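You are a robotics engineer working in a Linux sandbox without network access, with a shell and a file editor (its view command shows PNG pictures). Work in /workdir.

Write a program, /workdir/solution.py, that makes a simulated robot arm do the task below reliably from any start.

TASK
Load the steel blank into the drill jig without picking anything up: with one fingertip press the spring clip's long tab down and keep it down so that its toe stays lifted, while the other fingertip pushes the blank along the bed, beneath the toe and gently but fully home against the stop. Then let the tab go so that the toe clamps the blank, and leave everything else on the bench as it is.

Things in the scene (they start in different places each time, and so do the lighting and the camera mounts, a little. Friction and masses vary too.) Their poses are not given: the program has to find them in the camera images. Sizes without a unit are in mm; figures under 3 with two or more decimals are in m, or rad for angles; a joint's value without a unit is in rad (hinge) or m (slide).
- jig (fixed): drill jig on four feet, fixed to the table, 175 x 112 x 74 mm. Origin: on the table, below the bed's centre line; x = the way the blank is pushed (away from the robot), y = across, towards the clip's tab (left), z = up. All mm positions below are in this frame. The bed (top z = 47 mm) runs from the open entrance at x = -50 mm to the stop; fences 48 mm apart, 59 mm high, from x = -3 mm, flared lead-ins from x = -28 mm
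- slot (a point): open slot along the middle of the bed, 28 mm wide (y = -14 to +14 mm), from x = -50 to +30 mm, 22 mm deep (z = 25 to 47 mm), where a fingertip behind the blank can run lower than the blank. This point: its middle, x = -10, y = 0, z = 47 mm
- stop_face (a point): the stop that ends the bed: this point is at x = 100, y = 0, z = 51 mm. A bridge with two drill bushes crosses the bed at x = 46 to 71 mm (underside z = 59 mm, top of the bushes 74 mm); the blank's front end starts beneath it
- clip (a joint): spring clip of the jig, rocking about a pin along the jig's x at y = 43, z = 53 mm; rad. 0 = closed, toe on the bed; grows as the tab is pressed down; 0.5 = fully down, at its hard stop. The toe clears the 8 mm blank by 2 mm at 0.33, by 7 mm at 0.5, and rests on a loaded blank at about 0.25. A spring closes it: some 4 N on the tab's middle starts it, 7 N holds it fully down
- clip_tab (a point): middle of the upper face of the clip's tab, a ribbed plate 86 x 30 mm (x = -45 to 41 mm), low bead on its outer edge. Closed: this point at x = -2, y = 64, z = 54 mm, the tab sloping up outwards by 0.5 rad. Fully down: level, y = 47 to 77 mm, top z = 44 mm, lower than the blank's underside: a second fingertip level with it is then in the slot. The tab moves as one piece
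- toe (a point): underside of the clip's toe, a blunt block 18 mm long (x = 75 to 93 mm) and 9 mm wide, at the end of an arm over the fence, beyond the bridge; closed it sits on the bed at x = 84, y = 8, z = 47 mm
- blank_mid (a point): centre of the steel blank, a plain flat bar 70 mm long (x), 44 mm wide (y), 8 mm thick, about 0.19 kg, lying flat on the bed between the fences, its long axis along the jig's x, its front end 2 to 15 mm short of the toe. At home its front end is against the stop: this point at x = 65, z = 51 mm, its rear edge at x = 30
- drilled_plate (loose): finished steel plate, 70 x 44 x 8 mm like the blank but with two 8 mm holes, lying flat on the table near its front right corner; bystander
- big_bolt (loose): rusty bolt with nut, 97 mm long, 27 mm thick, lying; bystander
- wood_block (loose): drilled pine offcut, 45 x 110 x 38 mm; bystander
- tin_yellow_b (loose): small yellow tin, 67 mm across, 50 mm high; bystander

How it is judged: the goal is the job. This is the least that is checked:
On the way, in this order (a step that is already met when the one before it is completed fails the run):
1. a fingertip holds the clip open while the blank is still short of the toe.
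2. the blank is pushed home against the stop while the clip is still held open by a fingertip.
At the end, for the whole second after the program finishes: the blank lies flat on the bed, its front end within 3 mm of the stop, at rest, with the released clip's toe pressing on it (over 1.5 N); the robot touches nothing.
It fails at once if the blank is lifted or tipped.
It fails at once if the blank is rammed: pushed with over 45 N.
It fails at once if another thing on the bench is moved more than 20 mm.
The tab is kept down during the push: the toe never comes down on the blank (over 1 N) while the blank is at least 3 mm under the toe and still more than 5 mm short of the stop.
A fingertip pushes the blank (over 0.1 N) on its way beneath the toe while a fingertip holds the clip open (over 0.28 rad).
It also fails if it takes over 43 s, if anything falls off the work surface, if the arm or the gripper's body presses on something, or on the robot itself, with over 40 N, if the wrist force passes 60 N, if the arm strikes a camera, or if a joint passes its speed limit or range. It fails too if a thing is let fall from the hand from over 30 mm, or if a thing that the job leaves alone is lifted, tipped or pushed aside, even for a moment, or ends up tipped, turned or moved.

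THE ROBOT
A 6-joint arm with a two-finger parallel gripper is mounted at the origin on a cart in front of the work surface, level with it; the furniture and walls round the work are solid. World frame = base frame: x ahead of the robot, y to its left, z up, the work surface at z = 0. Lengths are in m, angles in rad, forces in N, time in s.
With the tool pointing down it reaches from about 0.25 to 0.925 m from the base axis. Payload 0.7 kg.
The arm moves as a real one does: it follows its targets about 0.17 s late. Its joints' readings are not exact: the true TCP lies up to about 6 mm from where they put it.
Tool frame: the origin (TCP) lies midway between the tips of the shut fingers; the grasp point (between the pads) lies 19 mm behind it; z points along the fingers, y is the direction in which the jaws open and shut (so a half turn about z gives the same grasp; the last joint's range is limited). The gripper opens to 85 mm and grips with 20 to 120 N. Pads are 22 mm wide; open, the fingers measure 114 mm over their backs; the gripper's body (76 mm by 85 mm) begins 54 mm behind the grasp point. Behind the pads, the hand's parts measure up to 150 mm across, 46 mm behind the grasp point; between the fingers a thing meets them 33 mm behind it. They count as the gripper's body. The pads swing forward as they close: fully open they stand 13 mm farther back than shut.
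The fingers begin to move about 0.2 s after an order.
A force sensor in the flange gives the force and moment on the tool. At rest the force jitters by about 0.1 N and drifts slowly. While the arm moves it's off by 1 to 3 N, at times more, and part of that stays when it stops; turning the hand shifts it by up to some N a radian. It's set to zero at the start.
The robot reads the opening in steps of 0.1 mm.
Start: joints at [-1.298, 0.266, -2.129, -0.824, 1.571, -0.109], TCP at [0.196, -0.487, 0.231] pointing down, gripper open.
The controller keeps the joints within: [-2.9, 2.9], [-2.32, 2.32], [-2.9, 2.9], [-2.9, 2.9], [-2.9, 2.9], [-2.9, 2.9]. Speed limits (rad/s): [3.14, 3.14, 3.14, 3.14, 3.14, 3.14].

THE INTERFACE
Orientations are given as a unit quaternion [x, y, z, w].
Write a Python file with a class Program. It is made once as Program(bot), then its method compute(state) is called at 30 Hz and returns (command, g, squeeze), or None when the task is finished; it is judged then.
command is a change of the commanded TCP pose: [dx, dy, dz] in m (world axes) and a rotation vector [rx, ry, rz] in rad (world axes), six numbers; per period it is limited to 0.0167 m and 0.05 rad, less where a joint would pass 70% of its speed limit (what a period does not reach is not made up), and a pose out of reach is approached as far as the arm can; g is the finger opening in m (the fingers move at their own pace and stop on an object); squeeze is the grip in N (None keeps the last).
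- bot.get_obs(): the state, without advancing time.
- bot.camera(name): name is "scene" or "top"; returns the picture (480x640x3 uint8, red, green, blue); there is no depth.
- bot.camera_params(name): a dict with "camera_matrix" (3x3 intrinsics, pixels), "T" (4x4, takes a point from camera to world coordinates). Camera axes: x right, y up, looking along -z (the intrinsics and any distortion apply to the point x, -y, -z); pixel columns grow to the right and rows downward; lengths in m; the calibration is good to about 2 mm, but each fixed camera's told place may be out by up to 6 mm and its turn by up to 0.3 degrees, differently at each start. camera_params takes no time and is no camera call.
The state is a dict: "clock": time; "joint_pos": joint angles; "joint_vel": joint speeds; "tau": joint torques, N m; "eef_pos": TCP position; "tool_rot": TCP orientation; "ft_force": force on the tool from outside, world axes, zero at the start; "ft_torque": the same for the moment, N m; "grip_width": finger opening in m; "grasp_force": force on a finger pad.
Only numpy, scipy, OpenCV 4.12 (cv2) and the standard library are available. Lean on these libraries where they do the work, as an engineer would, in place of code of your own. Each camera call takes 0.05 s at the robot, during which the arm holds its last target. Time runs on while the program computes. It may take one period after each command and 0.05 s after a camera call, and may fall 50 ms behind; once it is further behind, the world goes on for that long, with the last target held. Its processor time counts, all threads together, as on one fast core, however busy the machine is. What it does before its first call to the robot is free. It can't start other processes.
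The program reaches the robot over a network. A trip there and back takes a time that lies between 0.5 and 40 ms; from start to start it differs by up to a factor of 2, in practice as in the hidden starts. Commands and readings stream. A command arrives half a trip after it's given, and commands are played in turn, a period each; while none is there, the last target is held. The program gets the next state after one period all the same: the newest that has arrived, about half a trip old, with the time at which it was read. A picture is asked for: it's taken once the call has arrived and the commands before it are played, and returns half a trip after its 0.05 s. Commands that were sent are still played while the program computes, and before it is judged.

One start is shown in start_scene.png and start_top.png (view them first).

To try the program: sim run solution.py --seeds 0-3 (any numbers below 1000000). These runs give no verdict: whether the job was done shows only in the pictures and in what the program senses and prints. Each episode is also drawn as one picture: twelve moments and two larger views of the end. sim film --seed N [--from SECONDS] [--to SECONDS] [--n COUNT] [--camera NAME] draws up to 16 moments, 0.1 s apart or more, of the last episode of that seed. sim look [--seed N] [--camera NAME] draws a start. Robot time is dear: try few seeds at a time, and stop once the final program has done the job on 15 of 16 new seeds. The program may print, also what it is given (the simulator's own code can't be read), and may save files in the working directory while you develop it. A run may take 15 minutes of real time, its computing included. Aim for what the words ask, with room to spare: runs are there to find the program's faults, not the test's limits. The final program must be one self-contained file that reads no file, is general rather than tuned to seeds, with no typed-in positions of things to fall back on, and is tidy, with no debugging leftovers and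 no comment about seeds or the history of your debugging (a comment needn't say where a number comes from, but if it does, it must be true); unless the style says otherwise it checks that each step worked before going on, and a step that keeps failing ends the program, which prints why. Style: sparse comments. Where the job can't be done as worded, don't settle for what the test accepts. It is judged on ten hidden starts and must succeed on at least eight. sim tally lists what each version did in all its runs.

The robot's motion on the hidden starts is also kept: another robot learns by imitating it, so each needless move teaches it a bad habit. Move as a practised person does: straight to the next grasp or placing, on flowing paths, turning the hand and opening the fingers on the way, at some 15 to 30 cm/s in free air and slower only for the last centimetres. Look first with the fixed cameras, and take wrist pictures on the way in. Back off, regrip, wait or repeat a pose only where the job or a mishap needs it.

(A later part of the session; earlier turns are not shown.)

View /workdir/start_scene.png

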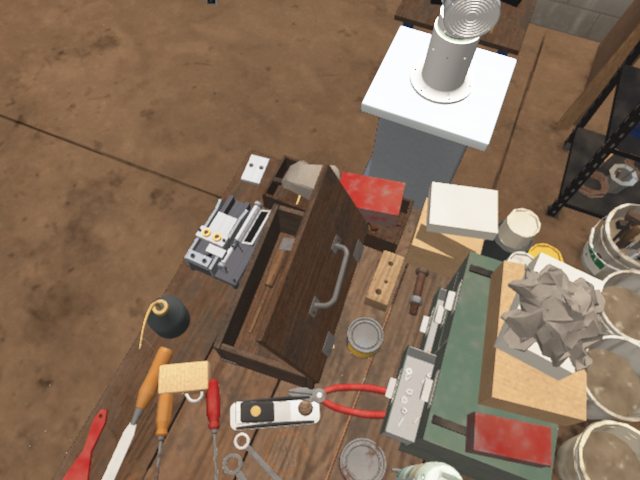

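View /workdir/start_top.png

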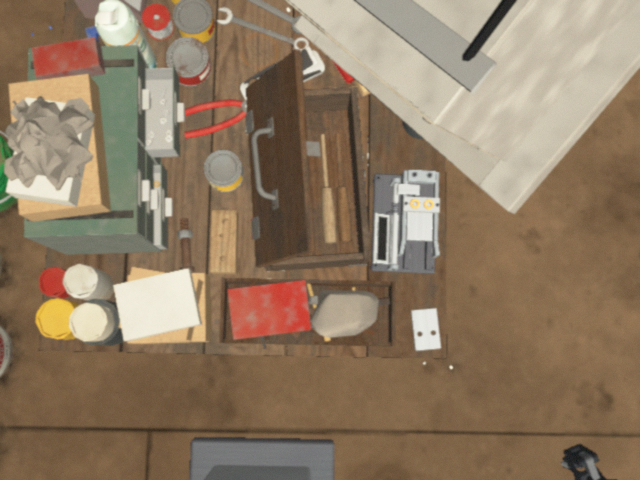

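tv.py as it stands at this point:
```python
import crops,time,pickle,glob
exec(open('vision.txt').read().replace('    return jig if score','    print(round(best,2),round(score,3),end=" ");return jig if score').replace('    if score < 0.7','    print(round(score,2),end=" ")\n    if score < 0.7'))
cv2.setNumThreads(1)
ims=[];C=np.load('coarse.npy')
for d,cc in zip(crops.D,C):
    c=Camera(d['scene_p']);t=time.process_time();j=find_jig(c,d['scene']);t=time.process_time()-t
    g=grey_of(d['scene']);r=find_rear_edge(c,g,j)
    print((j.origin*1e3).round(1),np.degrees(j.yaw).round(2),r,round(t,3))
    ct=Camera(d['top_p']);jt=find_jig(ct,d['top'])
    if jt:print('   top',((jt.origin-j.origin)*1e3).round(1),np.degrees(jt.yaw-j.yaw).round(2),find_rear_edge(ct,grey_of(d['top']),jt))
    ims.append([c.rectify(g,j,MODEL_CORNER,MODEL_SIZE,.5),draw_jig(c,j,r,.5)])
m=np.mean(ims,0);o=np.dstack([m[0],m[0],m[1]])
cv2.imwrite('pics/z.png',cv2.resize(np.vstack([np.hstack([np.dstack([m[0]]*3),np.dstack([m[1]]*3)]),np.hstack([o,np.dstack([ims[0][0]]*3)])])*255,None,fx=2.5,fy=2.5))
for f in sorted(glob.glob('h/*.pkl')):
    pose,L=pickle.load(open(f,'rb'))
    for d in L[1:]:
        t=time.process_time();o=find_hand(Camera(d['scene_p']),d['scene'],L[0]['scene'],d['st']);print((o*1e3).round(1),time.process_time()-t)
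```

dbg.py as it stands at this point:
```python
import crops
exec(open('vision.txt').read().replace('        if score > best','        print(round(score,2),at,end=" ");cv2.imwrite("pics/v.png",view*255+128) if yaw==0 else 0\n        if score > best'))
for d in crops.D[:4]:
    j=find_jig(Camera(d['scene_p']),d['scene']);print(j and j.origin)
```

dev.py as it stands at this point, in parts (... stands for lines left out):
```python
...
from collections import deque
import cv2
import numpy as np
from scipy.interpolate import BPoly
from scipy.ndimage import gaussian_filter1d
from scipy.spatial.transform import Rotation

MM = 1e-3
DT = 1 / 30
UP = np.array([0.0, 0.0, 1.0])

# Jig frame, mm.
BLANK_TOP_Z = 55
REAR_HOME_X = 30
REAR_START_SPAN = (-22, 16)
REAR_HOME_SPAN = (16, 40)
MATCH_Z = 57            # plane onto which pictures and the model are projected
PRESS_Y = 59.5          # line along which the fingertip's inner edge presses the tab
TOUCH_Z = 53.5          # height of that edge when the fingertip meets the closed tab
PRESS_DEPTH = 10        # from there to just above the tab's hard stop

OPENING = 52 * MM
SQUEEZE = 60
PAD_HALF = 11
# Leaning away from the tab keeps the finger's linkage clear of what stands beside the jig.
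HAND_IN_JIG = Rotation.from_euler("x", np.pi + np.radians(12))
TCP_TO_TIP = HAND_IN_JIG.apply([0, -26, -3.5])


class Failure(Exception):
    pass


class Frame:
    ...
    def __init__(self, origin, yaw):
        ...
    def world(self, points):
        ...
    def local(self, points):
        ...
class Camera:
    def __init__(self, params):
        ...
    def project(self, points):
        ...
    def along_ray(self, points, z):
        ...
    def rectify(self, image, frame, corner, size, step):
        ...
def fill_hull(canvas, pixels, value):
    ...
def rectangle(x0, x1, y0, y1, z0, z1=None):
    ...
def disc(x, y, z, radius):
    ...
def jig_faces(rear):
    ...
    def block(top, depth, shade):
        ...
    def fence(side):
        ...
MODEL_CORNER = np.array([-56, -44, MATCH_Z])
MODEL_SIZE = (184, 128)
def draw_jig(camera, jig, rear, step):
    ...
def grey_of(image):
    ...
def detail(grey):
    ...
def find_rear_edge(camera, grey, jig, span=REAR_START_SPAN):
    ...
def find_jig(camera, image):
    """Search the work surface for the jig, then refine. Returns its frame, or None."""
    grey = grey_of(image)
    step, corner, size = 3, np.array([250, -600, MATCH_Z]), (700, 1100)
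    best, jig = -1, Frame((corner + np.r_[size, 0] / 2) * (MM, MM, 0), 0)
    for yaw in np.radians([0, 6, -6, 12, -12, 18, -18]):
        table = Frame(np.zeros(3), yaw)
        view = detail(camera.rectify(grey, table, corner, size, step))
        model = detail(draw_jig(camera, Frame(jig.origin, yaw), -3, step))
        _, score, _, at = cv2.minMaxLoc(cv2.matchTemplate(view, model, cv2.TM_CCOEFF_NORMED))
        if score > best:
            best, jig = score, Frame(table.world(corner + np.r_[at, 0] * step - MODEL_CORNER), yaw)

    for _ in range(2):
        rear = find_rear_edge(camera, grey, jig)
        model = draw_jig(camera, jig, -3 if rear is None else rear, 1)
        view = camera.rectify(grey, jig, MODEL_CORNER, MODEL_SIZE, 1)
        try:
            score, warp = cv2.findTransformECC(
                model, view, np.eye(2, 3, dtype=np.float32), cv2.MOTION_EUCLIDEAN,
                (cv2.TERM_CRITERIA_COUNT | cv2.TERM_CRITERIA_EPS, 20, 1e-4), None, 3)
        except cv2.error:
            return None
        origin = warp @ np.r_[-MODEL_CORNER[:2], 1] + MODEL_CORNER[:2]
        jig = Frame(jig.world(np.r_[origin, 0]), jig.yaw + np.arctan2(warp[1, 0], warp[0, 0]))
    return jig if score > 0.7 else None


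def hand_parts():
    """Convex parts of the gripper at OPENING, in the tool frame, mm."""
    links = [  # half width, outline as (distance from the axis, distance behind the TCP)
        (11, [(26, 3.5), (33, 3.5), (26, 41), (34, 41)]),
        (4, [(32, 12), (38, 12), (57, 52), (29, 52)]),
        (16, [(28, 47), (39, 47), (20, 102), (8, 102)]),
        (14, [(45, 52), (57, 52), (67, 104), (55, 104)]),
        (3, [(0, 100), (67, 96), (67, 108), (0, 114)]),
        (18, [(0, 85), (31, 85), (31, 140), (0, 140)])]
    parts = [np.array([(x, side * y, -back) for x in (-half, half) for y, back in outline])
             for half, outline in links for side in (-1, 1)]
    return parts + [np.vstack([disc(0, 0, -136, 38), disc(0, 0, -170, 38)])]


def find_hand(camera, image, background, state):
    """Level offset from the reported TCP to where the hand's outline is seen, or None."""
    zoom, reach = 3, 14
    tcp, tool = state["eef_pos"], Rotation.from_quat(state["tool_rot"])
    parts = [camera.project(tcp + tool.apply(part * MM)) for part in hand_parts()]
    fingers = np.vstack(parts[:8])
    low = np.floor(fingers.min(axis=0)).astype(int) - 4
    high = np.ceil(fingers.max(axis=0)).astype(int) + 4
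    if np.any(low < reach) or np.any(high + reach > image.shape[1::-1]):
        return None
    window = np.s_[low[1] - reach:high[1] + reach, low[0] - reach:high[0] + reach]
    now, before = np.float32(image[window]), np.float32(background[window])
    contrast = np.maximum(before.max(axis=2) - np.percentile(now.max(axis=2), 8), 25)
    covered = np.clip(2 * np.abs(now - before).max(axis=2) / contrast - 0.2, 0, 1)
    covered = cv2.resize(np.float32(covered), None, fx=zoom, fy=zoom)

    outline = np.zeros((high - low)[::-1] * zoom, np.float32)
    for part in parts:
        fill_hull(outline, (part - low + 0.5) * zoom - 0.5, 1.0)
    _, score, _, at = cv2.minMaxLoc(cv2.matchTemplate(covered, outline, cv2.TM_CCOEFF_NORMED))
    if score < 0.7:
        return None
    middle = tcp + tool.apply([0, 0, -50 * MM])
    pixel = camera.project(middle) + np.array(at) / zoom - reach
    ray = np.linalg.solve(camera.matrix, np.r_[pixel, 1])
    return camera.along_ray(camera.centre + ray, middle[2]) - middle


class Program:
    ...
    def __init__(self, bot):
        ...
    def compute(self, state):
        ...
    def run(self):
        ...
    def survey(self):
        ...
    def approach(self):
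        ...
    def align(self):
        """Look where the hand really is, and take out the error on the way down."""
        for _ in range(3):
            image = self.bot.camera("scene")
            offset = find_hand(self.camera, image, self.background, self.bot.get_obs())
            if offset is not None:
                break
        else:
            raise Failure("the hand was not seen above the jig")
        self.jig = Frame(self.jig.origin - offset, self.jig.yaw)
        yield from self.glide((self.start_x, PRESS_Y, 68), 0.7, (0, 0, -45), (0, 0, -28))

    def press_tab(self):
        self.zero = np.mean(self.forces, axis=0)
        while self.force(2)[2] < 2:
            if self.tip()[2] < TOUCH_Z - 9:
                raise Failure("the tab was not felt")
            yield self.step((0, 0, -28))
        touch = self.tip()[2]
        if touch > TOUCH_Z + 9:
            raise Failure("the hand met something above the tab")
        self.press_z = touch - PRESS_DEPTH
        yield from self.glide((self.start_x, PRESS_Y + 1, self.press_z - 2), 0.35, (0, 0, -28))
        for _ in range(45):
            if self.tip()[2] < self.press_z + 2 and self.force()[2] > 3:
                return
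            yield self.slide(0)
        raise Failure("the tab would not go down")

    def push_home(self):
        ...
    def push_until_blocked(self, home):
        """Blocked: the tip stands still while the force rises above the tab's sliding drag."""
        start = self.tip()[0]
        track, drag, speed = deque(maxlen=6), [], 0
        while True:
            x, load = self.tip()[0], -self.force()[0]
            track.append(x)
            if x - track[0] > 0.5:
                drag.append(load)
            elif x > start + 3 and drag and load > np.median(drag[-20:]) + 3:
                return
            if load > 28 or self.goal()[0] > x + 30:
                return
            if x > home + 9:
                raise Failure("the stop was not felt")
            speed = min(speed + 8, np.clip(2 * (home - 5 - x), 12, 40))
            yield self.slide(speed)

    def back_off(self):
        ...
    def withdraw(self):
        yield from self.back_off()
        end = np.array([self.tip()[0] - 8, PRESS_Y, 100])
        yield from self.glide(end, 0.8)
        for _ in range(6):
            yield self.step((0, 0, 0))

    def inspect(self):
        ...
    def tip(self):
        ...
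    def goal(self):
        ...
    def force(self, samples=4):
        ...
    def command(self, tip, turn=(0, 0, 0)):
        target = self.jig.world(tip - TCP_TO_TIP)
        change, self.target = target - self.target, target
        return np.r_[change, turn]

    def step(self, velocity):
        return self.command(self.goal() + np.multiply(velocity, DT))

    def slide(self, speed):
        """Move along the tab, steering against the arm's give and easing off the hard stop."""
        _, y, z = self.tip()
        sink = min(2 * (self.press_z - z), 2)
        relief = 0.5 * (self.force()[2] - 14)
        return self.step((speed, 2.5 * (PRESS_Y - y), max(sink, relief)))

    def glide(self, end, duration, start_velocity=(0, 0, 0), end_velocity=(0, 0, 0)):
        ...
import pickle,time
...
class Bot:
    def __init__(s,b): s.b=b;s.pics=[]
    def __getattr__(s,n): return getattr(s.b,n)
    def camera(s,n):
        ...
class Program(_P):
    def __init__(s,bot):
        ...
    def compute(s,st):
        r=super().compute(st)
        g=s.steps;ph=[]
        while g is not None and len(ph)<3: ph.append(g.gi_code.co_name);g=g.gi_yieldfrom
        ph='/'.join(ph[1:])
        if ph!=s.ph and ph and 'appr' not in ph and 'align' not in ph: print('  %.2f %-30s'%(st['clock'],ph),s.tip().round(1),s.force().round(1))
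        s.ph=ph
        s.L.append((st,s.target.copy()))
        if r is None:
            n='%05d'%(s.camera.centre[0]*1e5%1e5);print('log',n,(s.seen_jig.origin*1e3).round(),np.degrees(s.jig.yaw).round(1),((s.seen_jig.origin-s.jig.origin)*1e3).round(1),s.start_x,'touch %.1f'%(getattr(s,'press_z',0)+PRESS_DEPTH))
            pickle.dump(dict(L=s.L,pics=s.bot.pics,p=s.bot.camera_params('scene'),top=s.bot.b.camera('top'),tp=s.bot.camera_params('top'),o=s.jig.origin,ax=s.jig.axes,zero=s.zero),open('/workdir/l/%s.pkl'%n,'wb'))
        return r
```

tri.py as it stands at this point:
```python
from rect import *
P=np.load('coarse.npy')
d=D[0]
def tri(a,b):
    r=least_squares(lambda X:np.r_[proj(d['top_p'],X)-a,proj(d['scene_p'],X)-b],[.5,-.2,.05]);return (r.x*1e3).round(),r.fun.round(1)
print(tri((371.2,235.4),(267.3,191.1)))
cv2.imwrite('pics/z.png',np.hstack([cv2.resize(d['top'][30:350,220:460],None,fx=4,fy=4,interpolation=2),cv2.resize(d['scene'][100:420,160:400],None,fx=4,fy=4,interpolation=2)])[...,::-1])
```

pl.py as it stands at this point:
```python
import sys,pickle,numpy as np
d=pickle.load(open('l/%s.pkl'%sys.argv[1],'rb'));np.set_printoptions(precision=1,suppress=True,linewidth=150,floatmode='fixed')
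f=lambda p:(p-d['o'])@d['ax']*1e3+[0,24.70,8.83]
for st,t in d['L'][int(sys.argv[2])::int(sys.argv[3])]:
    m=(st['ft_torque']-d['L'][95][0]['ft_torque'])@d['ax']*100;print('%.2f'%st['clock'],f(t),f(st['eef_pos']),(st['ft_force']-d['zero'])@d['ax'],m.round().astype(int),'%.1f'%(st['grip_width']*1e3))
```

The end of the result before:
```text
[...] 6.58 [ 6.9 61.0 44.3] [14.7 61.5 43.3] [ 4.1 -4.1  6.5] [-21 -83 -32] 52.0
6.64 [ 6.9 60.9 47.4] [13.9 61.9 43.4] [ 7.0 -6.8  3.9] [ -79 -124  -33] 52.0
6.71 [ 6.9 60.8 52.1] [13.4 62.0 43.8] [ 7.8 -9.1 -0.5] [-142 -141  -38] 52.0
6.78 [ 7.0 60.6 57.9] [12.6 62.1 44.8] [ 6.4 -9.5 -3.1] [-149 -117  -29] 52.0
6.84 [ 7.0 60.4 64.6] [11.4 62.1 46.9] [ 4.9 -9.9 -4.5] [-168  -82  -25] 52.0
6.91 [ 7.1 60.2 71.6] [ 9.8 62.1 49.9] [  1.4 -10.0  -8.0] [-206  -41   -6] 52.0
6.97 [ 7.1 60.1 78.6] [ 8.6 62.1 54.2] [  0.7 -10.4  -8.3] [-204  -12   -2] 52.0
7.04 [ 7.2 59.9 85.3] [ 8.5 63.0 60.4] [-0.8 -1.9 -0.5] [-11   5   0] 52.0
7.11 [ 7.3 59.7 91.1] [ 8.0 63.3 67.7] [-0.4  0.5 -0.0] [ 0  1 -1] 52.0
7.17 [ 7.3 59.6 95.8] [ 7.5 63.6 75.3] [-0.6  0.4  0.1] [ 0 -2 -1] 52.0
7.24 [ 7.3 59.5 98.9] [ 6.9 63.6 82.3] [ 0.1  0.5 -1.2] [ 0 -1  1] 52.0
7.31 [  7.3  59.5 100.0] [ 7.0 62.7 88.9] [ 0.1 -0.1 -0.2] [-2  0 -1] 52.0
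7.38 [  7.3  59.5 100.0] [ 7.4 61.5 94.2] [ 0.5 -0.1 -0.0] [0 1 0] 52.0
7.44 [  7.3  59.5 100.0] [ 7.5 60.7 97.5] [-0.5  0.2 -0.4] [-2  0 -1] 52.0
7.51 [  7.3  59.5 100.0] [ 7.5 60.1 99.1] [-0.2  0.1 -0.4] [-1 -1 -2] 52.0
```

```bash
cd /workdir; python3 - <<'E'
s=open('vision.txt').read()
s=s.replace("PRESS_DEPTH = 10        #","PRESS_DEPTH = 9.5       #")
open('vision.txt','w').write(s)
s=open('motion.txt').read()
s=s.replace("PRESS_Y + 1, self.press_z - 2)","PRESS_Y, self.press_z - 1.2)")
s=s.replace('''        sink = min(2 * (self.press_z - z), 2)
        relief = 0.5 * (self.force()[2] - 14)
        return self.step((speed, 2.5 * (PRESS_Y - y), max(sink, relief)))''','''        relief = np.clip(0.3 * (self.force()[2] - 11), 0, 1.2)
        return self.step((speed, 2 * (PRESS_Y - y), 2 * (self.press_z + relief - z)))''')
s=s.replace("np.clip(2 * (home - 5 - x), 12, 40)","np.clip(2.2 * (home - 3.5 - x), 7, 40)").replace("if x - track[0] > 0.5","if x - track[0] > 0.4").replace("maxlen=6","maxlen=5")
s=s.replace('''        end = np.array([self.tip()[0] - 8, PRESS_Y, 100])
''','''        end = self.goal() - HAND_IN_JIG.apply([0, 0, 58])
''')
open('motion.txt','w').write(s)
E
cat vision.txt motion.txt wrap.txt > dev.py; sim run dev.py --seeds 3;sim run dev.py --seeds 11;  python3 pl.py $(ls -t l|head -2|tail -1|cut -c1-5) 90 2
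```

```text
seed 3: ran (8.64 s)
  peaks (forces smoothed over 0.04 s; joint_speed as a share of its limit): {'wrist_N': 32.29, 'joint_speed': 0.2}
  printed:
      2.91 press_tab                      [-24.9  60.   74.1] [0. 0. 0.]
      3.64 press_tab/glide                [-25.6  59.6  52.7] [-0.5  0.7  1.7]
      3.98 push_home/push_until_blocked   [-25.5  58.6  45. ] [-0.5 -0.2  6.1]
      5.84 withdraw/back_off              [15.7 59.5 43. ] [-11.    0.1  10.4]
      6.24 withdraw/glide                 [14.7 60.5 43.5] [ 3.4 -5.2  8.5]
      7.04 withdraw                       [ 9.3 52.7 94.7] [ 0.2  0.2 -0.4]
    Blank loaded: rear edge seen at x = 30.2 mm (home: 30 mm)
    log 98808 [ 542. -303.    0.] 2.5 [ 3.6 -0.4  0. ] -26.25 touch 52.7
seed 3 drawn, picture: /workdir/pics/film_18_3.png
1 run
seed 11: ran (8.5 s)
  peaks (forces smoothed over 0.04 s; joint_speed as a share of its limit): {'wrist_N': 19.95, 'joint_speed': 0.17}
  printed:
      2.95 press_tab                      [-27.9  58.5  74.4] [0. 0. 0.]
      3.68 press_tab/glide                [-27.2  59.1  52.9] [-0.4  0.3  1.4]
      4.02 push_home/push_until_blocked   [-27.   58.7  45.1] [-3.6 -2.6  6.2]
      5.65 withdraw/back_off              [14. 60. 43.] [-12.3   1.4  10.5]
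      6.08 withdraw/glide                 [12.9 60.9 43.4] [ 3.6 -3.3  6.4]
      6.88 withdraw                       [ 5.5 47.6 94.6] [ 0.2  0.8 -0.9]
    Blank loaded: rear edge seen at x = 28.8 mm (home: 30 mm)
    log 97050 [ 541. -299.    0.] -2.8 [-4.4 -3.8  0. ] -27.5 touch 52.9
seed 11 drawn, picture: /workdir/pics/film_19_11.png
1 run
3.11 [-26.2  59.5  61.5] [-25.4  60.3  67.5] [-0.5  0.6 -0.4] [0 0 1] 52.0
3.17 [-26.2  59.5  59.6] [-25.4  60.3  65.6] [-0.3  0.8  0.1] [-1  1  1] 52.0
3.24 [-26.2  59.5  57.7] [-25.4  60.3  63.7] [ 0.1 -0.3  0.0] [1 2 1] 52.0
3.31 [-26.2  59.5  55.9] [-25.4  60.4  61.9] [-0.1 -0.0  0.4] [ 0 -1 -1] 52.0
3.38 [-26.2  59.5  54.0] [-25.4  60.4  60.0] [-0.2 -0.0  0.2] [1 0 2] 52.0
3.44 [-26.2  59.5  52.1] [-25.4  60.4  58.1] [-0.8  0.1  0.4] [0 2 3] 52.0
3.51 [-26.2  59.5  50.3] [-25.5  60.3  56.2] [-0.2  0.4  0.5] [0 1 2] 52.0
3.58 [-26.2  59.5  48.4] [-25.7  60.0  54.4] [-0.6  0.5  0.4] [0 0 1] 52.0
3.64 [-26.2  59.5  46.5] [-25.6  59.6  52.7] [-0.4  0.4  3.3] [29  8  3] 52.0
3.71 [-26.2  59.5  44.8] [-25.5  59.3  51.1] [-0.5  1.4  3.6] [41  8  5] 52.0
3.77 [-26.2  59.5  43.5] [-25.5  59.1  49.3] [0.0 1.4 4.3] [48  3  2] 52.0
3.84 [-26.2  59.5  42.5] [-25.5  59.1  47.6] [0.2 0.8 4.7] [38 -5  0] 52.0
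3.91 [-26.2  59.5  42.0] [-25.5  58.9  46.1] [-0.2  0.2  5.7] [29  3  2] 52.0
3.98 [-26.0  59.6  41.9] [-25.5  58.6  45.0] [-1.0 -1.1  7.4] [24 17  6] 52.0
4.04 [-24.6  59.7  41.7] [-25.5  58.3  44.3] [-1.1 -1.5  7.9] [19 23  9] 52.0
4.11 [-22.3  59.9  41.6] [-25.5  58.2  43.8] [-1.7 -2.7  8.8] [-1 29 13] 52.0
4.17 [-19.6  60.0  41.6] [-25.5  58.1  43.3] [-0.7 -4.7  9.9] [-28  11   5] 52.0
4.24 [-16.9  60.3  41.6] [-25.4  57.9  42.9] [-4.5 -3.1  9.9] [-2 86 33] 52.0
4.31 [-14.3  60.5  41.7] [-25.2  57.5  42.1] [-12.0  -1.7  17.0] [ 76 216  81] 52.0
4.38 [-11.6  60.8  42.1] [-25.1  57.3  41.6] [-24.0   2.3  29.9] [236 425 158] 52.0
4.44 [-8.9 61.1 42.4] [-22.7  56.9  42.0] [-12.7   0.6  15.1] [114 202  68] 52.0
4.51 [-6.3 61.5 42.7] [-20.0  56.8  42.0] [-10.9   0.9  16.0] [103 196  65] 52.0
4.58 [-3.6 61.8 43.0] [-17.4  56.9  42.1] [-11.2  -0.9  12.8] [ 67 183  61] 52.0
4.64 [-0.9 62.2 43.3] [-14.9  57.1  42.1] [-9.6  0.2 11.5] [ 59 164  56] 52.0
4.71 [ 1.7 62.4 43.4] [-12.2  57.4  42.2] [-7.3 -0.7  8.1] [ 36 128  42] 52.0
4.78 [ 4.4 62.7 43.5] [-9.5 57.9 42.3] [-7.6 -0.9  7.3] [ 34 122  40] 52.0
4.84 [ 7.1 62.9 43.7] [-6.8 58.3 42.3] [-7.1 -0.2  6.7] [ 35 117  39] 52.0
4.91 [ 9.7 63.0 43.8] [-4.1 58.6 42.4] [-7.2  0.0  6.6] [ 33 116  35] 52.0
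4.97 [12.3 63.1 43.9] [-1.6 58.8 42.5] [-7.5 -0.7  6.8] [ 28 122  35] 52.0
5.04 [14.5 63.2 43.9] [ 1.1 58.9 42.6] [-6.8 -0.9  6.5] [ 27 120  35] 52.0
5.11 [16.4 63.2 44.0] [ 3.7 59.0 42.6] [-6.9 -1.8  6.7] [ 26 120  33] 52.0
5.17 [17.8 63.3 44.1] [ 6.0 59.1 42.7] [-7.0 -1.6  6.4] [ 23 119  35] 52.0
5.24 [19.0 63.3 44.1] [ 8.2 59.2 42.8] [-6.6 -1.4  6.8] [ 26 119  34] 52.0
5.31 [19.9 63.4 44.2] [10.0 59.2 42.8] [-6.3 -1.2  6.1] [ 24 115  34] 52.0
5.38 [20.5 63.4 44.2] [11.4 59.3 42.9] [-6.7 -1.2  6.3] [ 25 118  36] 52.0
5.44 [21.0 63.4 44.3] [12.6 59.4 42.9] [-6.5 -1.1  6.4] [ 26 110  32] 52.0
5.51 [21.5 63.4 44.3] [13.6 59.4 43.0] [-6.7 -1.3  5.8] [ 26 112  35] 52.0
5.58 [21.9 63.5 44.3] [14.3 59.5 43.0] [-6.4 -1.1  6.2] [ 26 108  33] 52.0
5.64 [22.4 63.5 44.3] [14.9 59.5 43.1] [-6.5 -1.1  6.3] [ 29 116  36] 52.0
5.71 [22.9 63.5 44.4] [15.4 59.5 43.1] [-5.9 -0.2  6.8] [ 29 103  28] 52.0
5.78 [23.3 63.5 44.4] [15.6 59.5 43.1] [-10.9  -0.4  10.5] [ 38 197  44] 52.0
5.84 [21.9 63.5 44.4] [15.7 59.5 43.1] [-12.4   0.8  11.6] [ 64 215  37] 52.0
5.91 [18.6 63.5 44.4] [15.7 59.5 43.0] [-13.2   1.6  12.7] [ 73 230  42] 52.0
5.97 [15.2 63.5 44.5] [15.7 59.5 43.0] [-13.0   1.5  12.7] [ 73 229  41] 52.0
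6.04 [12.9 63.5 44.6] [15.6 59.5 43.0] [-8.4 -1.8 10.1] [ 18 143  29] 52.0
6.11 [11.6 63.4 44.6] [15.5 59.7 43.1] [-0.7 -4.2  8.0] [-23  11   0] 52.0
6.17 [10.2 63.4 44.6] [15.5 59.8 43.3] [ 3.4 -6.5  8.5] [-57 -66 -28] 52.0
6.24 [ 9.6 63.3 44.9] [14.7 60.4 43.5] [ 4.1 -3.5  8.2] [-18 -82 -29] 52.0
6.31 [ 9.6 62.8 47.0] [13.2 61.2 43.2] [ 4.5 -2.5  7.2] [ -6 -85 -31] 52.0
6.38 [ 9.6 62.0 50.9] [11.9 61.7 43.2] [ 4.5 -1.5  5.7] [  7 -85 -30] 52.0
6.44 [ 9.6 60.9 56.2] [11.4 61.9 44.1] [3.9 0.9 4.6] [ 47 -68 -23] 52.0
6.51 [ 9.6 59.6 62.5] [10.6 62.1 45.9] [2.7 1.0 4.2] [ 46 -48 -16] 52.0
6.58 [ 9.6 58.1 69.4] [ 9.1 62.2 48.9] [-0.1  0.6 -0.8] [-1  0  1] 52.0
6.64 [ 9.6 56.6 76.5] [ 7.6 61.9 53.6] [ 0.2  1.1 -0.4] [0 1 2] 52.0
6.71 [ 9.6 55.1 83.4] [ 6.4 61.3 59.7] [-0.7  1.2 -1.3] [2 3 3] 52.0
6.78 [ 9.6 53.8 89.6] [ 6.5 59.8 67.1] [ 0.5  1.3 -0.5] [1 3 1] 52.0
6.84 [ 9.6 52.7 94.9] [ 7.6 57.6 75.3] [-0.2  0.6 -1.5] [1 1 0] 52.0
6.91 [ 9.6 51.8 98.9] [ 8.5 55.5 82.9] [ 0.5  0.0 -0.3] [ 0 -2  0] 52.0
6.97 [  9.6  51.4 101.0] [ 9.0 53.9 89.5] [ 0.2  0.7 -0.4] [0 1 1] 52.0
7.04 [  9.6  51.3 101.3] [ 9.3 52.7 94.7] [ 0.0 -0.6 -0.3] [1 1 1] 52.0
7.11 [  9.6  51.3 101.3] [ 9.5 51.8 98.4] [ 0.4  0.3 -0.2] [0 0 0] 52.0
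7.17 [  9.6  51.3 101.3] [  9.6  51.4 100.3] [-0.5  0.0 -0.5] [-2  0  0] 52.0
7.24 [  9.6  51.3 101.3] [  9.5  51.3 101.0] [ 0.4  0.3 -0.6] [ 1  0 -1] 52.0
```

```bash
cd /workdir; python3 pl.py 97050 112 2 | head -38
cat > fin.py <<'E'
import sys,pickle
exec(open('vision.txt').read())
rows=[]
for n in sys.argv[1:]:
    d=pickle.load(open('l/%s.pkl'%n,'rb'));c=Camera(d['p']);j=find_jig(c,d['pics'][0][0])
    v=c.rectify(d['pics'][-1][0],j,(-20,-40,55),(150,120),.4)
    for x in(30,100): v[::5,int((x+20)/.4)]=(255,0,0)
    rows.append(v)
while len(rows)%4: rows.append(rows[0]*0)
cv2.imwrite('pics/z.png',np.vstack([np.hstack(rows[i:i+4]) for i in range(0,len(rows),4)])[...,::-1])
E
python3 fin.py 99936 98319 98808 97050
```

View /workdir/pics/z.png

```text
3.85 [-27.5  59.5  43.1] [-27.1  59.1  48.5] [-0.3  0.8  3.7] [37 17  6] 52.0
3.92 [-27.5  59.5  42.4] [-27.1  59.0  46.9] [-1.8 -0.7  4.5] [ 7 38 14] 52.0
3.98 [-27.5  59.5  42.2] [-27.0  58.8  45.6] [-4.3 -3.6  7.1] [-30  81  30] 52.0
4.05 [-26.7  59.6  42.0] [-27.0  58.6  44.7] [-5.4 -4.6  7.9] [-40  96  34] 52.0
4.12 [-24.8  59.7  41.9] [-26.9  58.5  44.1] [-5.4 -5.4  8.3] [-39  91  33] 52.0
4.18 [-22.2  59.9  41.8] [-26.9  58.4  43.7] [-5.1 -6.7  9.1] [-63  85  31] 52.0
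4.25 [-19.5  60.0  41.8] [-26.9  58.4  43.2] [-3.4 -6.3  9.7] [-65  56  19] 52.0
4.32 [-16.8  60.1  41.9] [-26.0  58.7  42.7] [-5.2 -3.5  8.4] [ -7 100  35] 52.0
4.38 [-14.2  60.2  42.0] [-24.4  59.2  42.2] [-8.4 -2.4 12.0] [ 29 153  56] 52.0
4.45 [-11.5  60.2  42.2] [-22.4  59.6  42.1] [-10.7  -1.8  13.5] [ 50 174  52] 52.0
4.52 [-8.8 60.2 42.5] [-20.1  59.9  42.1] [-10.6  -0.7  13.5] [ 66 187  61] 52.0
4.58 [-6.2 60.1 42.8] [-17.6  60.0  42.1] [-10.2  -1.7  11.4] [ 48 171  49] 52.0
4.65 [-3.5 60.0 43.0] [-15.0  60.1  42.1] [-9.2 -1.6  9.8] [ 42 152  45] 52.0
4.72 [-0.8 59.9 43.1] [-12.4  60.2  42.2] [-8.3 -1.1  8.8] [ 37 141  40] 52.0
4.78 [ 1.8 59.8 43.3] [-9.7 60.2 42.2] [-7.7 -1.1  7.5] [ 29 134  35] 52.0
4.85 [ 4.5 59.7 43.5] [-7.1 60.3 42.2] [-6.7 -1.0  6.6] [ 24 118  30] 52.0
4.92 [ 7.2 59.6 43.6] [-4.4 60.3 42.2] [-6.5 -0.9  5.2] [ 21 108  27] 52.0
4.98 [ 9.8 59.5 43.8] [-1.7 60.3 42.3] [-5.9 -1.4  5.3] [ 27 102  28] 52.0
5.05 [12.0 59.4 43.9] [ 1.0 60.4 42.4] [-6.0 -0.7  5.1] [33 98 28] 52.0
5.12 [13.8 59.3 44.0] [ 3.6 60.4 42.5] [-6.3  0.3  5.7] [38 94 30] 52.0
5.18 [15.3 59.2 44.1] [ 6.1 60.4 42.6] [-5.4  0.6  5.2] [39 92 28] 52.0
5.25 [16.4 59.0 44.2] [ 8.3 60.4 42.8] [-5.0 -0.1  4.8] [41 87 25] 52.0
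5.32 [17.3 58.9 44.3] [10.2 60.3 42.9] [-5.7  0.5  4.9] [42 89 28] 52.0
5.38 [17.9 58.8 44.4] [11.7 60.2 42.9] [-5.2  0.4  5.1] [41 87 26] 52.0
5.45 [18.4 58.7 44.4] [12.9 60.1 43.0] [-5.0  0.5  5.0] [43 89 26] 52.0
5.52 [18.8 58.7 44.4] [13.8 60.0 43.1] [-5.1  0.6  5.0] [45 88 29] 52.0
5.58 [19.3 58.6 44.5] [13.9 60.0 43.0] [-12.5   1.4  11.0] [ 67 207  34] 52.0
5.65 [17.9 58.6 44.6] [14.0 60.0 43.0] [-13.6   1.9  10.8] [ 75 230  29] 52.0
5.72 [14.5 58.5 44.6] [14.0 59.9 43.0] [-15.7   2.7  13.2] [ 95 269  35] 52.0
5.78 [11.2 58.4 44.7] [14.0 59.9 43.0] [-14.6   2.3  12.0] [ 81 250  34] 52.0
5.85 [ 9.9 58.4 44.8] [13.9 60.0 42.9] [-10.8   0.0  10.5] [ 44 183  23] 52.0
5.92 [ 8.5 58.3 44.9] [13.8 60.1 43.0] [-1.9 -2.8  5.1] [-7 37 -3] 52.0
5.98 [ 7.2 58.2 44.9] [13.8 60.2 43.1] [ 2.7 -3.5  6.2] [-18 -54 -28] 52.0
6.05 [ 5.9 58.1 45.0] [13.4 60.5 43.4] [ 4.2 -3.3  6.9] [-10 -73 -27] 52.0
6.12 [ 5.9 57.9 46.1] [12.2 61.2 43.3] [ 4.0 -2.5  6.2] [  2 -74 -29] 52.0
6.18 [ 5.9 57.2 49.2] [10.8 61.5 43.2] [ 4.6 -2.0  5.2] [  0 -87 -31] 52.0
6.25 [ 5.9 56.2 53.8] [ 9.9 61.6 43.6] [ 4.4 -0.8  3.4] [ 15 -75 -27] 52.0
6.32 [ 5.9 55.0 59.7] [ 9.1 61.5 44.9] [3.0 0.5 2.7] [ 36 -52 -20] 52.0
```

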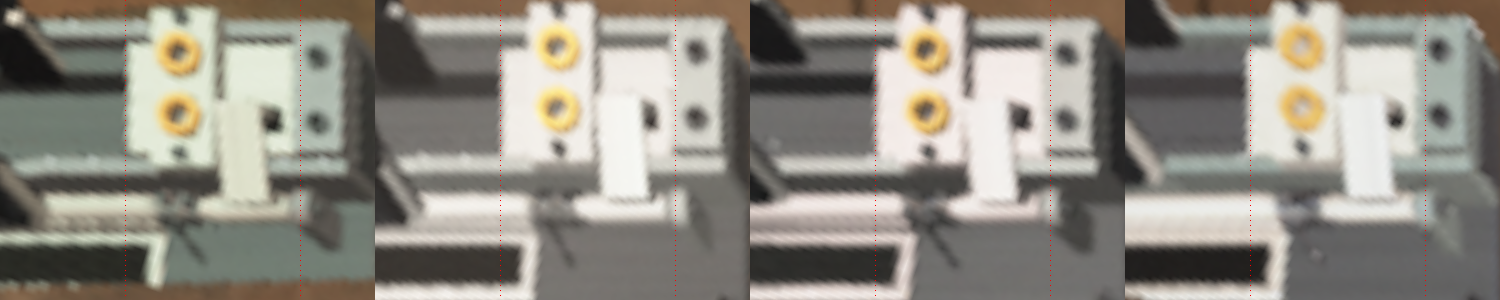

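```bash
cd /workdir; python3 - <<'E'
s=open('vision.txt').read()
s=s.replace('''        try:
            score, warp''','''        on_jig = cv2.dilate(np.uint8(model > 0.5), np.ones((9, 9), np.uint8))
        try:
            score, warp''').replace("1e-4), None, 3)","1e-4), on_jig, 3)")
s=s.replace("def find_hand(camera, image, background, state):","def find_hand(camera, image, background, tcp, tool):").replace('''    tcp, tool = state["eef_pos"], Rotation.from_quat(state["tool_rot"])\n''','')
s=s.replace("DT = 1 / 30\n","DT = 1 / 30\nPICTURE_TIME = 0.05\n")
open('vision.txt','w').write(s)
s=open('motion.txt').read()
s=s.replace('''            image = self.bot.camera("scene")
            offset = find_hand(self.camera, image, self.background, self.bot.get_obs())
''','''            before, image, after = self.bot.get_obs(), self.bot.camera("scene"), self.bot.get_obs()
            rewind = PICTURE_TIME / max(after["clock"] - before["clock"], PICTURE_TIME)
            tcp = after["eef_pos"] + rewind * (before["eef_pos"] - after["eef_pos"])
            tool = Rotation.from_quat(after["tool_rot"])
            offset = find_hand(self.camera, image, self.background, tcp, tool)
''')
s=s.replace('''            yield self.slide(speed)
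''','''            # Drag on the tab bends the hand down; rising as it builds keeps the tip from wedging.
            rise = 0.3 * speed if self.goal()[0] < start + 7 else 0
            yield self.slide(speed, rise)
''').replace("def slide(self, speed):","def slide(self, speed, rise=0):").replace("2 * (self.press_z + relief - z)))","rise + 2 * (self.press_z + relief - z)))")
open('motion.txt','w').write(s)
E
sed -i '/^for f in sorted/,$d' tv.py; python3 tv.py 2>&1
cat > wall.txt <<'E'

_Q=Program
class Program(_Q):
    def push_home(s):
        yield from s.glide(s.goal()+(0,0,1.5),.2)
        for sg in(1,-1):
            for k in range(150):
                yield s.step((0,sg*10,0))
                if k%4==0: print('   ',s.goal()[1].round(1),s.tip().round(1),s.force().round(1))
                if s.force()[1]*sg<-15 or s.tip()[1]<51 or s.force()[2]>25:break
            yield from s.glide((s.start_x,PRESS_Y+(sg<0)*2,s.goal()[2]),.5)
        for k in range(12): yield s.slide(0)
        yield from _P.push_home(s)
E
cat vision.txt motion.txt wrap.txt wall.txt > dev.py; sim run dev.py --seeds 0-1
```

```text
[ WARN:0@1.120] global loadsave.cpp:1063 imwrite_ Unsupported depth image for selected encoder is fallbacked to CV_8U.
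0.86 0.904 [ 594.  -284.9    0. ] 6.22 -4.75 0.038
0.83 0.921    top [-9.1  5.6  0. ] 0.03 -6.25
0.74 0.913 [ 596.1 -300.5    0. ] -3.4 0.75 0.033
0.76 0.899    top [11.  -1.1  0. ] 0.03 -0.5
0.69 0.911 [ 633.1 -299.     0. ] -2.59 -2.0 0.034
0.69 0.67 0.72 0.888 [ 542.  -302.5    0. ] 2.43 -7.75 0.033
0.8 0.909    top [-0.9 -5.1  0. ] 0.12 -9.75
0.75 0.888 [ 560.9 -292.6    0. ] -2.45 -1.25 0.033
0.8 0.917    top [ 4.9 -7.   0. ] -0.01 -3.0
0.75 0.928 [ 622.3 -293.5    0. ] -0.45 -9.25 0.031
0.79 0.889    top [-0.4  4.   0. ] -0.3 -9.75
0.77 0.921 [ 598.2 -284.7    0. ] -1.25 -5.25 0.031
0.82 0.907    top [ 3.9 -3.6  0. ] 0.45 -6.75
0.8 0.934 [ 596.2 -298.8    0. ] 0.48 3.25 0.029
0.82 0.868    top [-3.7 -2.1  0. ] 0.21 1.75
0.77 0.907 [ 569.5 -289.     0. ] 4.37 1.75 0.032
0.84 0.94    top [-1.8 -0.9  0. ] 0.23 0.5
0.83 0.932 [ 628.1 -297.7    0. ] 4.6 -0.25 0.032
0.81 0.886    top [ 8.4 -2.3  0. ] -0.0 -1.75
0.73 0.906 [ 639.2 -297.9    0. ] -2.22 -2.75 0.033
0.72 0.792    top [ 0.7 -2.7  0. ] 0.24 -4.0
0.71 0.894 [ 540.4 -299.4    0. ] -2.94 -8.75 0.033
0.78 0.935    top [-2.7  2.4  0. ] -0.18 -8.75
seed 0: ran (12.92 s)
  peaks (forces smoothed over 0.04 s; joint_speed as a share of its limit): {'wrist_N': 29.56, 'joint_speed': 0.17}
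  printed:
      3.17 press_tab                      [-18.8  59.9  73.3] [0. 0. 0.]
      3.94 press_tab/glide                [-16.6  59.   52. ] [-0.8  0.   1.6]
      4.28 push_home/glide                [-16.3  58.4  44.4] [-5.8 -4.3  7.4]
      4.47 push_home                      [-16.2  58.2  43.6] [-6.6 -5.1  8.7]
        59.8 [-16.2  58.2  43.6] [-6.6 -5.3  8.7]
        61.2 [-16.2  58.2  43.6] [-6.7 -5.4  8.8]
        62.5 [-16.2  58.2  43.6] [-7.2 -5.4  8.8]
        63.8 [-15.6  58.6  43.8] [-7.1 -5.5  8.2]
        65.2 [-14.9  59.3  44.1] [-6.1 -6.8  7.9]
        66.5 [-14.4  60.   44.3] [-4.8 -8.1  8.1]
        67.8 [-14.   61.   44.4] [-3.  -8.5  8.2]
        69.2 [-13.8  62.3  44.3] [-1.7 -8.4  7.9]
        70.5 [-13.7  62.8  44.3] [ -1.8 -11.3   7.6]
        71.8 [-13.7  62.9  44.3] [ -1.2 -14.7   7. ]
      5.74 push_home/glide                [-13.7  63.   44.3] [ -1.  -15.5   6.8]
      6.24 push_home                      [-13.7  62.8  44.2] [ 0.7 -9.5  6.9]
        59.2 [-13.7  62.7  44.2] [ 0.4 -7.3  7.2]
        57.8 [-13.6  62.7  44.2] [ 0.8 -2.   6.3]
        56.5 [-13.6  62.5  44.2] [1.  0.9 5.3]
        55.2 [-14.1  61.6  44. ] [1.4 2.6 4.6]
        53.8 [-15.2  58.5  44. ] [0.8 2.8 4.9]
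        52.5 [-15.6  56.3  44.3] [-0.1  3.1  5.5]
        51.2 [-15.6  54.9  44.1] [-0.2  3.1  6. ]
        49.8 [-15.6  53.6  44.1] [-0.5  3.7  6.3]
        48.5 [-15.5  52.2  44.2] [0.  3.4 6.2]
        47.2 [-15.5  50.8  44.2] [-0.2  3.3  6.4]
      7.47 push_home/glide                [-15.5  50.8  44.2] [-0.2  3.3  6.4]
      7.97 push_home                      [-15.6  50.9  44.2] [-3.4 -3.8 10.3]
      8.38 push_home/push_home            [-15.6  51.3  44.4] [ -7.5 -20.6  17.5]
      10.07 withdraw/back_off              [17.5 60.7 42.3] [-11.4   2.6  11. ]
      10.51 withdraw/glide                 [16.6 61.4 42.7] [ 4.  -2.9  7.1]
      11.31 withdraw                       [ 8.4 52.3 92.8] [-0.7 -0.  -0.3]
    Blank loaded: rear edge seen at x = 30.0 mm (home: 30 mm)
    log 98319 [ 596. -301.    0.] -3.4 [-4.4  1.3  0. ] -17.25 touch 52.0
seed 1: ran (14.05 s)
  peaks (forces smoothed over 0.04 s; joint_speed as a share of its limit): {'wrist_N': 26.87, 'joint_speed': 0.17}
  printed:
      3.14 press_tab                      [-19.9  61.2  74.2] [0. 0. 0.]
      3.91 press_tab/glide                [-22.5  59.1  51.7] [-0.6  0.6  1.3]
      4.24 push_home/glide                [-22.3  58.1  44.2] [-2.6 -1.4  7.3]
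      4.44 push_home                      [-22.3  57.7  43.2] [-3.4 -1.8  9.1]
        59.8 [-22.3  57.7  43.2] [-3.4 -1.7  9.1]
        61.2 [-22.3  57.7  43.2] [-3.3 -1.7  8.9]
        62.5 [-22.4  57.8  43.2] [-1.7 -3.1  9.5]
        63.8 [-22.5  57.8  43.3] [-0.4 -3.7 10. ]
        65.2 [-22.5  57.9  43.3] [ 0.7 -5.  10.5]
        66.5 [-22.6  57.9  43.3] [ 1.8 -6.3 11.2]
        67.8 [-22.7  58.   43.4] [ 3.  -7.5 11.8]
        69.2 [-22.6  58.1  43.4] [  2.7 -10.   12.6]
        70.5 [-22.8  58.8  43.4] [  2.  -11.5  13.4]
        71.8 [-23.7  61.4  42.4] [ 1.8 -8.6 11.2]
        73.2 [-23.9  63.   42.2] [ 0.5 -8.1 11.8]
        74.5 [-23.9  64.3  42.2] [ 0.2 -8.4 11.7]
        75.8 [-23.9  64.6  42.3] [  0.2 -12.6   9.3]
      6.17 push_home/glide                [-23.9  64.7  42.3] [  1.4 -15.4   7.1]
      6.67 push_home                      [-23.9  64.2  42.2] [ 1.  -0.5  8.5]
        59.2 [-23.9  64.   42.2] [1.1 1.8 8. ]
        57.8 [-24.   62.4  42.1] [0.4 4.7 6.1]
        56.5 [-24.   60.9  42.1] [-0.1  5.5  6.9]
        55.2 [-23.9  59.5  42.1] [0.1 5.  6.9]
        53.8 [-23.9  58.2  42.1] [-0.5  4.3  6.7]
        52.5 [-23.9  56.9  42.1] [-0.6  4.3  6.7]
        51.2 [-23.8  55.6  42.1] [-0.5  4.9  7. ]
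        49.8 [-23.8  54.3  42.2] [-0.6  4.9  7.1]
        48.5 [-23.7  53.   42.2] [-0.4  5.2  8. ]
        47.2 [-23.7  52.8  42.1] [-0.6 10.5 10.5]
        45.8 [-23.7  52.7  42.1] [-2.3 14.9 14.1]
      8.07 push_home/glide                [-23.7  52.7  42.1] [-2.9 16.  15.1]
      8.57 push_home                      [-23.7  53.   42.2] [-1.9  2.4 13.6]
      8.97 push_home/push_home            [-23.9  54.   43.8] [ -3.5 -12.   16. ]
      11.24 withdraw/back_off              [18.6 59.5 42. ] [-12.4   3.3  11.5]
      11.64 withdraw/glide                 [17.6 60.4 43. ] [ 3.9 -3.3  8.3]
      12.44 withdraw                       [11.5 52.1 94.2] [ 0.  -0.4  0. ]
    Blank loaded: rear edge seen at x = 31.0 mm (home: 30 mm)
    log 99936 [ 594. -285.    0.] 6.2 [9.2 3.3 0. ] -22.75 touch 51.7
seed 0 drawn, picture: /workdir/pics/film_21_0.png
seed 1 drawn, picture: /workdir/pics/film_21_1.png
2 run
```

```bash
cd /workdir; python3 - <<'E'
s=open('vision.txt').read()
s=s.replace('[(26, 3.5), (33, 3.5), (26, 41), (34, 41)]','''[(27, 4), (34, 4), (27, 41), (35, 41)]''').replace('[(32, 12), (38, 12), (57, 52), (29, 52)]','[(33, 12), (39, 12), (58, 52), (30, 52)]').replace('[(28, 47), (39, 47),','[(29, 47), (40, 47),').replace('[(45, 52), (57, 52),','[(46, 52), (58, 52),')
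s=s.replace("OPENING = 52","OPENING = 54").replace("[0, -26, -3.5]","[0, -27, -4]").replace("PRESS_Y = 59.5  ","PRESS_Y = 60    ").replace("TOUCH_Z = 53.5  ","TOUCH_Z = 53    ")
open('vision.txt','w').write(s)
exec(s)
p=open('pl.py').read().replace("[0,24.70,8.83]",str([float(v) for v in TCP_TO_TIP.round(2)]));open('pl.py','w').write(p)
w=open('wrap.txt').read()
w=w.replace("        s.ph=ph\n","        s.ph=ph\n        if ph and 'appr' not in ph and 'align' not in ph: s.ev.append((ph,s.tip(),s.force(1)))\n")
w=w.replace("            pickle.dump","""            for nm,sel in(('start',lambda p,t:'until' in p and t[0]<s.start_x+8),('slide',lambda p,t:'until' in p and t[0]>=s.start_x+8),('back',lambda p,t:'back' in p),('rise',lambda p,t:'withdraw/glide' in p and t[2]<60)):
                A=np.array([np.r_[t[1:],f] for p,t,f in s.ev if sel(p,t)])
                if len(A): print('   %-6s'%nm,' '.join('%s %.1f..%.1f'%q for q in zip(('y','z','Fx','Fy','Fz'),A.min(0),A.max(0))))
            pickle.dump""").replace("if ph!=s.ph and ph and","if ph!=s.ph and 'back' in ph and")
open('wrap.txt','w').write(w)
E
cat vision.txt motion.txt wrap.txt > dev.py; sim run dev.py --seeds 20-25 | grep -v drawn
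```

```text
seed 20: ran (8.84 s)
  peaks (forces smoothed over 0.04 s; joint_speed as a share of its limit): {'wrist_N': 20.46, 'joint_speed': 0.18}
  printed:
      6.01 withdraw/back_off              [17.1 60.1 42.1] [-12.4   0.7  11.1]
    Blank loaded: rear edge seen at x = 30.5 mm (home: 30 mm)
    log 97251 [ 559. -300.    0.] 1.4 [-0.2 -1.5  0. ] -22.0 touch 51.8
       start  y 58.6..60.7 z 42.4..44.2 Fx -7.5..-4.7 Fy -8.8..-0.8 Fz 8.1..11.3
       slide  y 60.1..61.2 z 42.1..42.4 Fx -12.8..-7.0 Fy -1.0..0.9 Fz 6.7..11.7
       back   y 60.1..60.7 z 42.1..42.7 Fx -15.5..4.5 Fy -5.9..1.3 Fz 8.1..13.5
       rise   y 59.5..62.6 z 42.4..58.4 Fx -0.7..4.8 Fy -4.3..1.8 Fz -1.6..7.8
seed 21: ran (8.92 s)
  peaks (forces smoothed over 0.04 s; joint_speed as a share of its limit): {'wrist_N': 19.76, 'joint_speed': 0.17}
  printed:
      6.11 withdraw/back_off              [16.9 60.1 43. ] [-12.2  -0.8  10.1]
    Blank loaded: rear edge seen at x = 30.5 mm (home: 30 mm)
    log 97906 [ 617. -295.    0.] -2.7 [-0.7 -0.3  0. ] -19.25 touch 52.7
       start  y 58.9..60.3 z 43.0..45.0 Fx -8.3..-3.7 Fy -8.8..-1.4 Fz 7.0..10.5
       slide  y 60.1..60.4 z 43.0..43.0 Fx -13.2..-7.0 Fy -2.1..-0.4 Fz 5.9..11.3
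       back   y 60.1..60.8 z 42.9..43.6 Fx -15.5..4.5 Fy -5.8..0.9 Fz 7.1..13.5
       rise   y 60.0..63.3 z 43.3..59.7 Fx -0.3..4.8 Fy -4.2..1.4 Fz -2.0..7.1
seed 22: ran (8.92 s)
  peaks (forces smoothed over 0.04 s; joint_speed as a share of its limit): {'wrist_N': 18.99, 'joint_speed': 0.18}
  printed:
      6.08 withdraw/back_off              [17.7 60.1 42.3] [-11.4   0.4  10.6]
    Blank loaded: rear edge seen at x = 30.5 mm (home: 30 mm)
    log 96290 [ 566. -300.    0.] 3.2 [-3.3  3.2 -0. ] -21.25 touch 52.0
       start  y 58.7..59.6 z 42.4..44.4 Fx -9.3..-5.0 Fy -8.7..-0.5 Fz 7.6..11.9
       slide  y 59.6..60.1 z 42.3..42.4 Fx -12.8..-7.0 Fy -0.8..0.7 Fz 7.4..12.0
       back   y 60.0..60.7 z 42.3..42.9 Fx -14.0..4.3 Fy -6.2..2.1 Fz 7.9..13.4
       rise   y 60.4..62.8 z 42.6..58.6 Fx -0.1..5.1 Fy -3.8..0.9 Fz -1.5..8.4
seed 23: ran (9.04 s)
  peaks (forces smoothed over 0.04 s; joint_speed as a share of its limit): {'wrist_N': 22.41, 'joint_speed': 0.17}
  printed:
      6.28 withdraw/back_off              [17.9 59.4 43.2] [-13.7  -4.4  11.6]
    Blank loaded: rear edge seen at x = 30.5 mm (home: 30 mm)
    log 97953 [ 607. -290.    0.] -2.4 [0. 4. 0.] -19.0 touch 52.7
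       start  y 56.9..59.1 z 42.6..44.9 Fx -6.8..-0.4 Fy -4.8..2.4 Fz 6.4..9.2
       slide  y 56.9..59.4 z 42.8..43.3 Fx -14.9..-6.4 Fy -5.1..0.2 Fz 6.1..12.6
       back   y 59.4..60.2 z 43.2..43.7 Fx -17.0..4.1 Fy -9.1..-3.8 Fz 7.8..14.2
       rise   y 60.8..64.7 z 43.2..59.5 Fx -0.5..5.5 Fy -5.3..0.2 Fz -1.8..7.9
seed 24: ran (9.02 s)
  peaks (forces smoothed over 0.04 s; joint_speed as a share of its limit): {'wrist_N': 24.27, 'joint_speed': 0.17}
  printed:
      6.21 withdraw/back_off              [17.8 59.6 42.3] [-15.5  -3.9  12.3]
    Blank loaded: rear edge seen at x = 30.5 mm (home: 30 mm)
    log 98311 [ 570. -295.    0.] 1.7 [ 5.3  5.  -0. ] -20.0 touch 51.8
       start  y 57.4..58.6 z 42.1..44.2 Fx -13.2..-3.0 Fy -5.6..2.1 Fz 8.1..15.3
       slide  y 57.4..59.6 z 42.2..42.3 Fx -16.5..-8.0 Fy -4.4..-0.5 Fz 7.2..13.0
       back   y 59.6..60.9 z 42.2..43.1 Fx -19.3..4.3 Fy -8.7..-3.1 Fz 8.4..15.5
       rise   y 61.5..64.4 z 42.7..58.7 Fx -0.9..4.9 Fy -5.1..1.1 Fz -0.9..8.0
seed 25: ran (8.87 s)
  peaks (forces smoothed over 0.04 s; joint_speed as a share of its limit): {'wrist_N': 16.64, 'joint_speed': 0.18}
  printed:
      6.05 withdraw/back_off              [16.8 59.9 42.5] [-10.5   1.    8.6]
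    Blank loaded: rear edge seen at x = 29.5 mm (home: 30 mm)
    log 97732 [ 547. -306.    0.] 0.2 [1.  1.8 0. ] -28.0 touch 52.1
       start  y 57.7..58.9 z 42.3..44.5 Fx -8.5..-1.7 Fy -4.7..1.1 Fz 6.7..10.1
       slide  y 57.8..60.0 z 42.4..42.6 Fx -11.1..-6.2 Fy -0.8..1.4 Fz 5.3..9.1
       back   y 59.9..60.5 z 42.4..42.8 Fx -13.4..3.7 Fy -5.1..2.7 Fz 7.2..11.3
       rise   y 60.9..62.7 z 42.7..58.2 Fx -1.0..4.4 Fy -3.8..1.3 Fz -1.0..8.0
6 run
```

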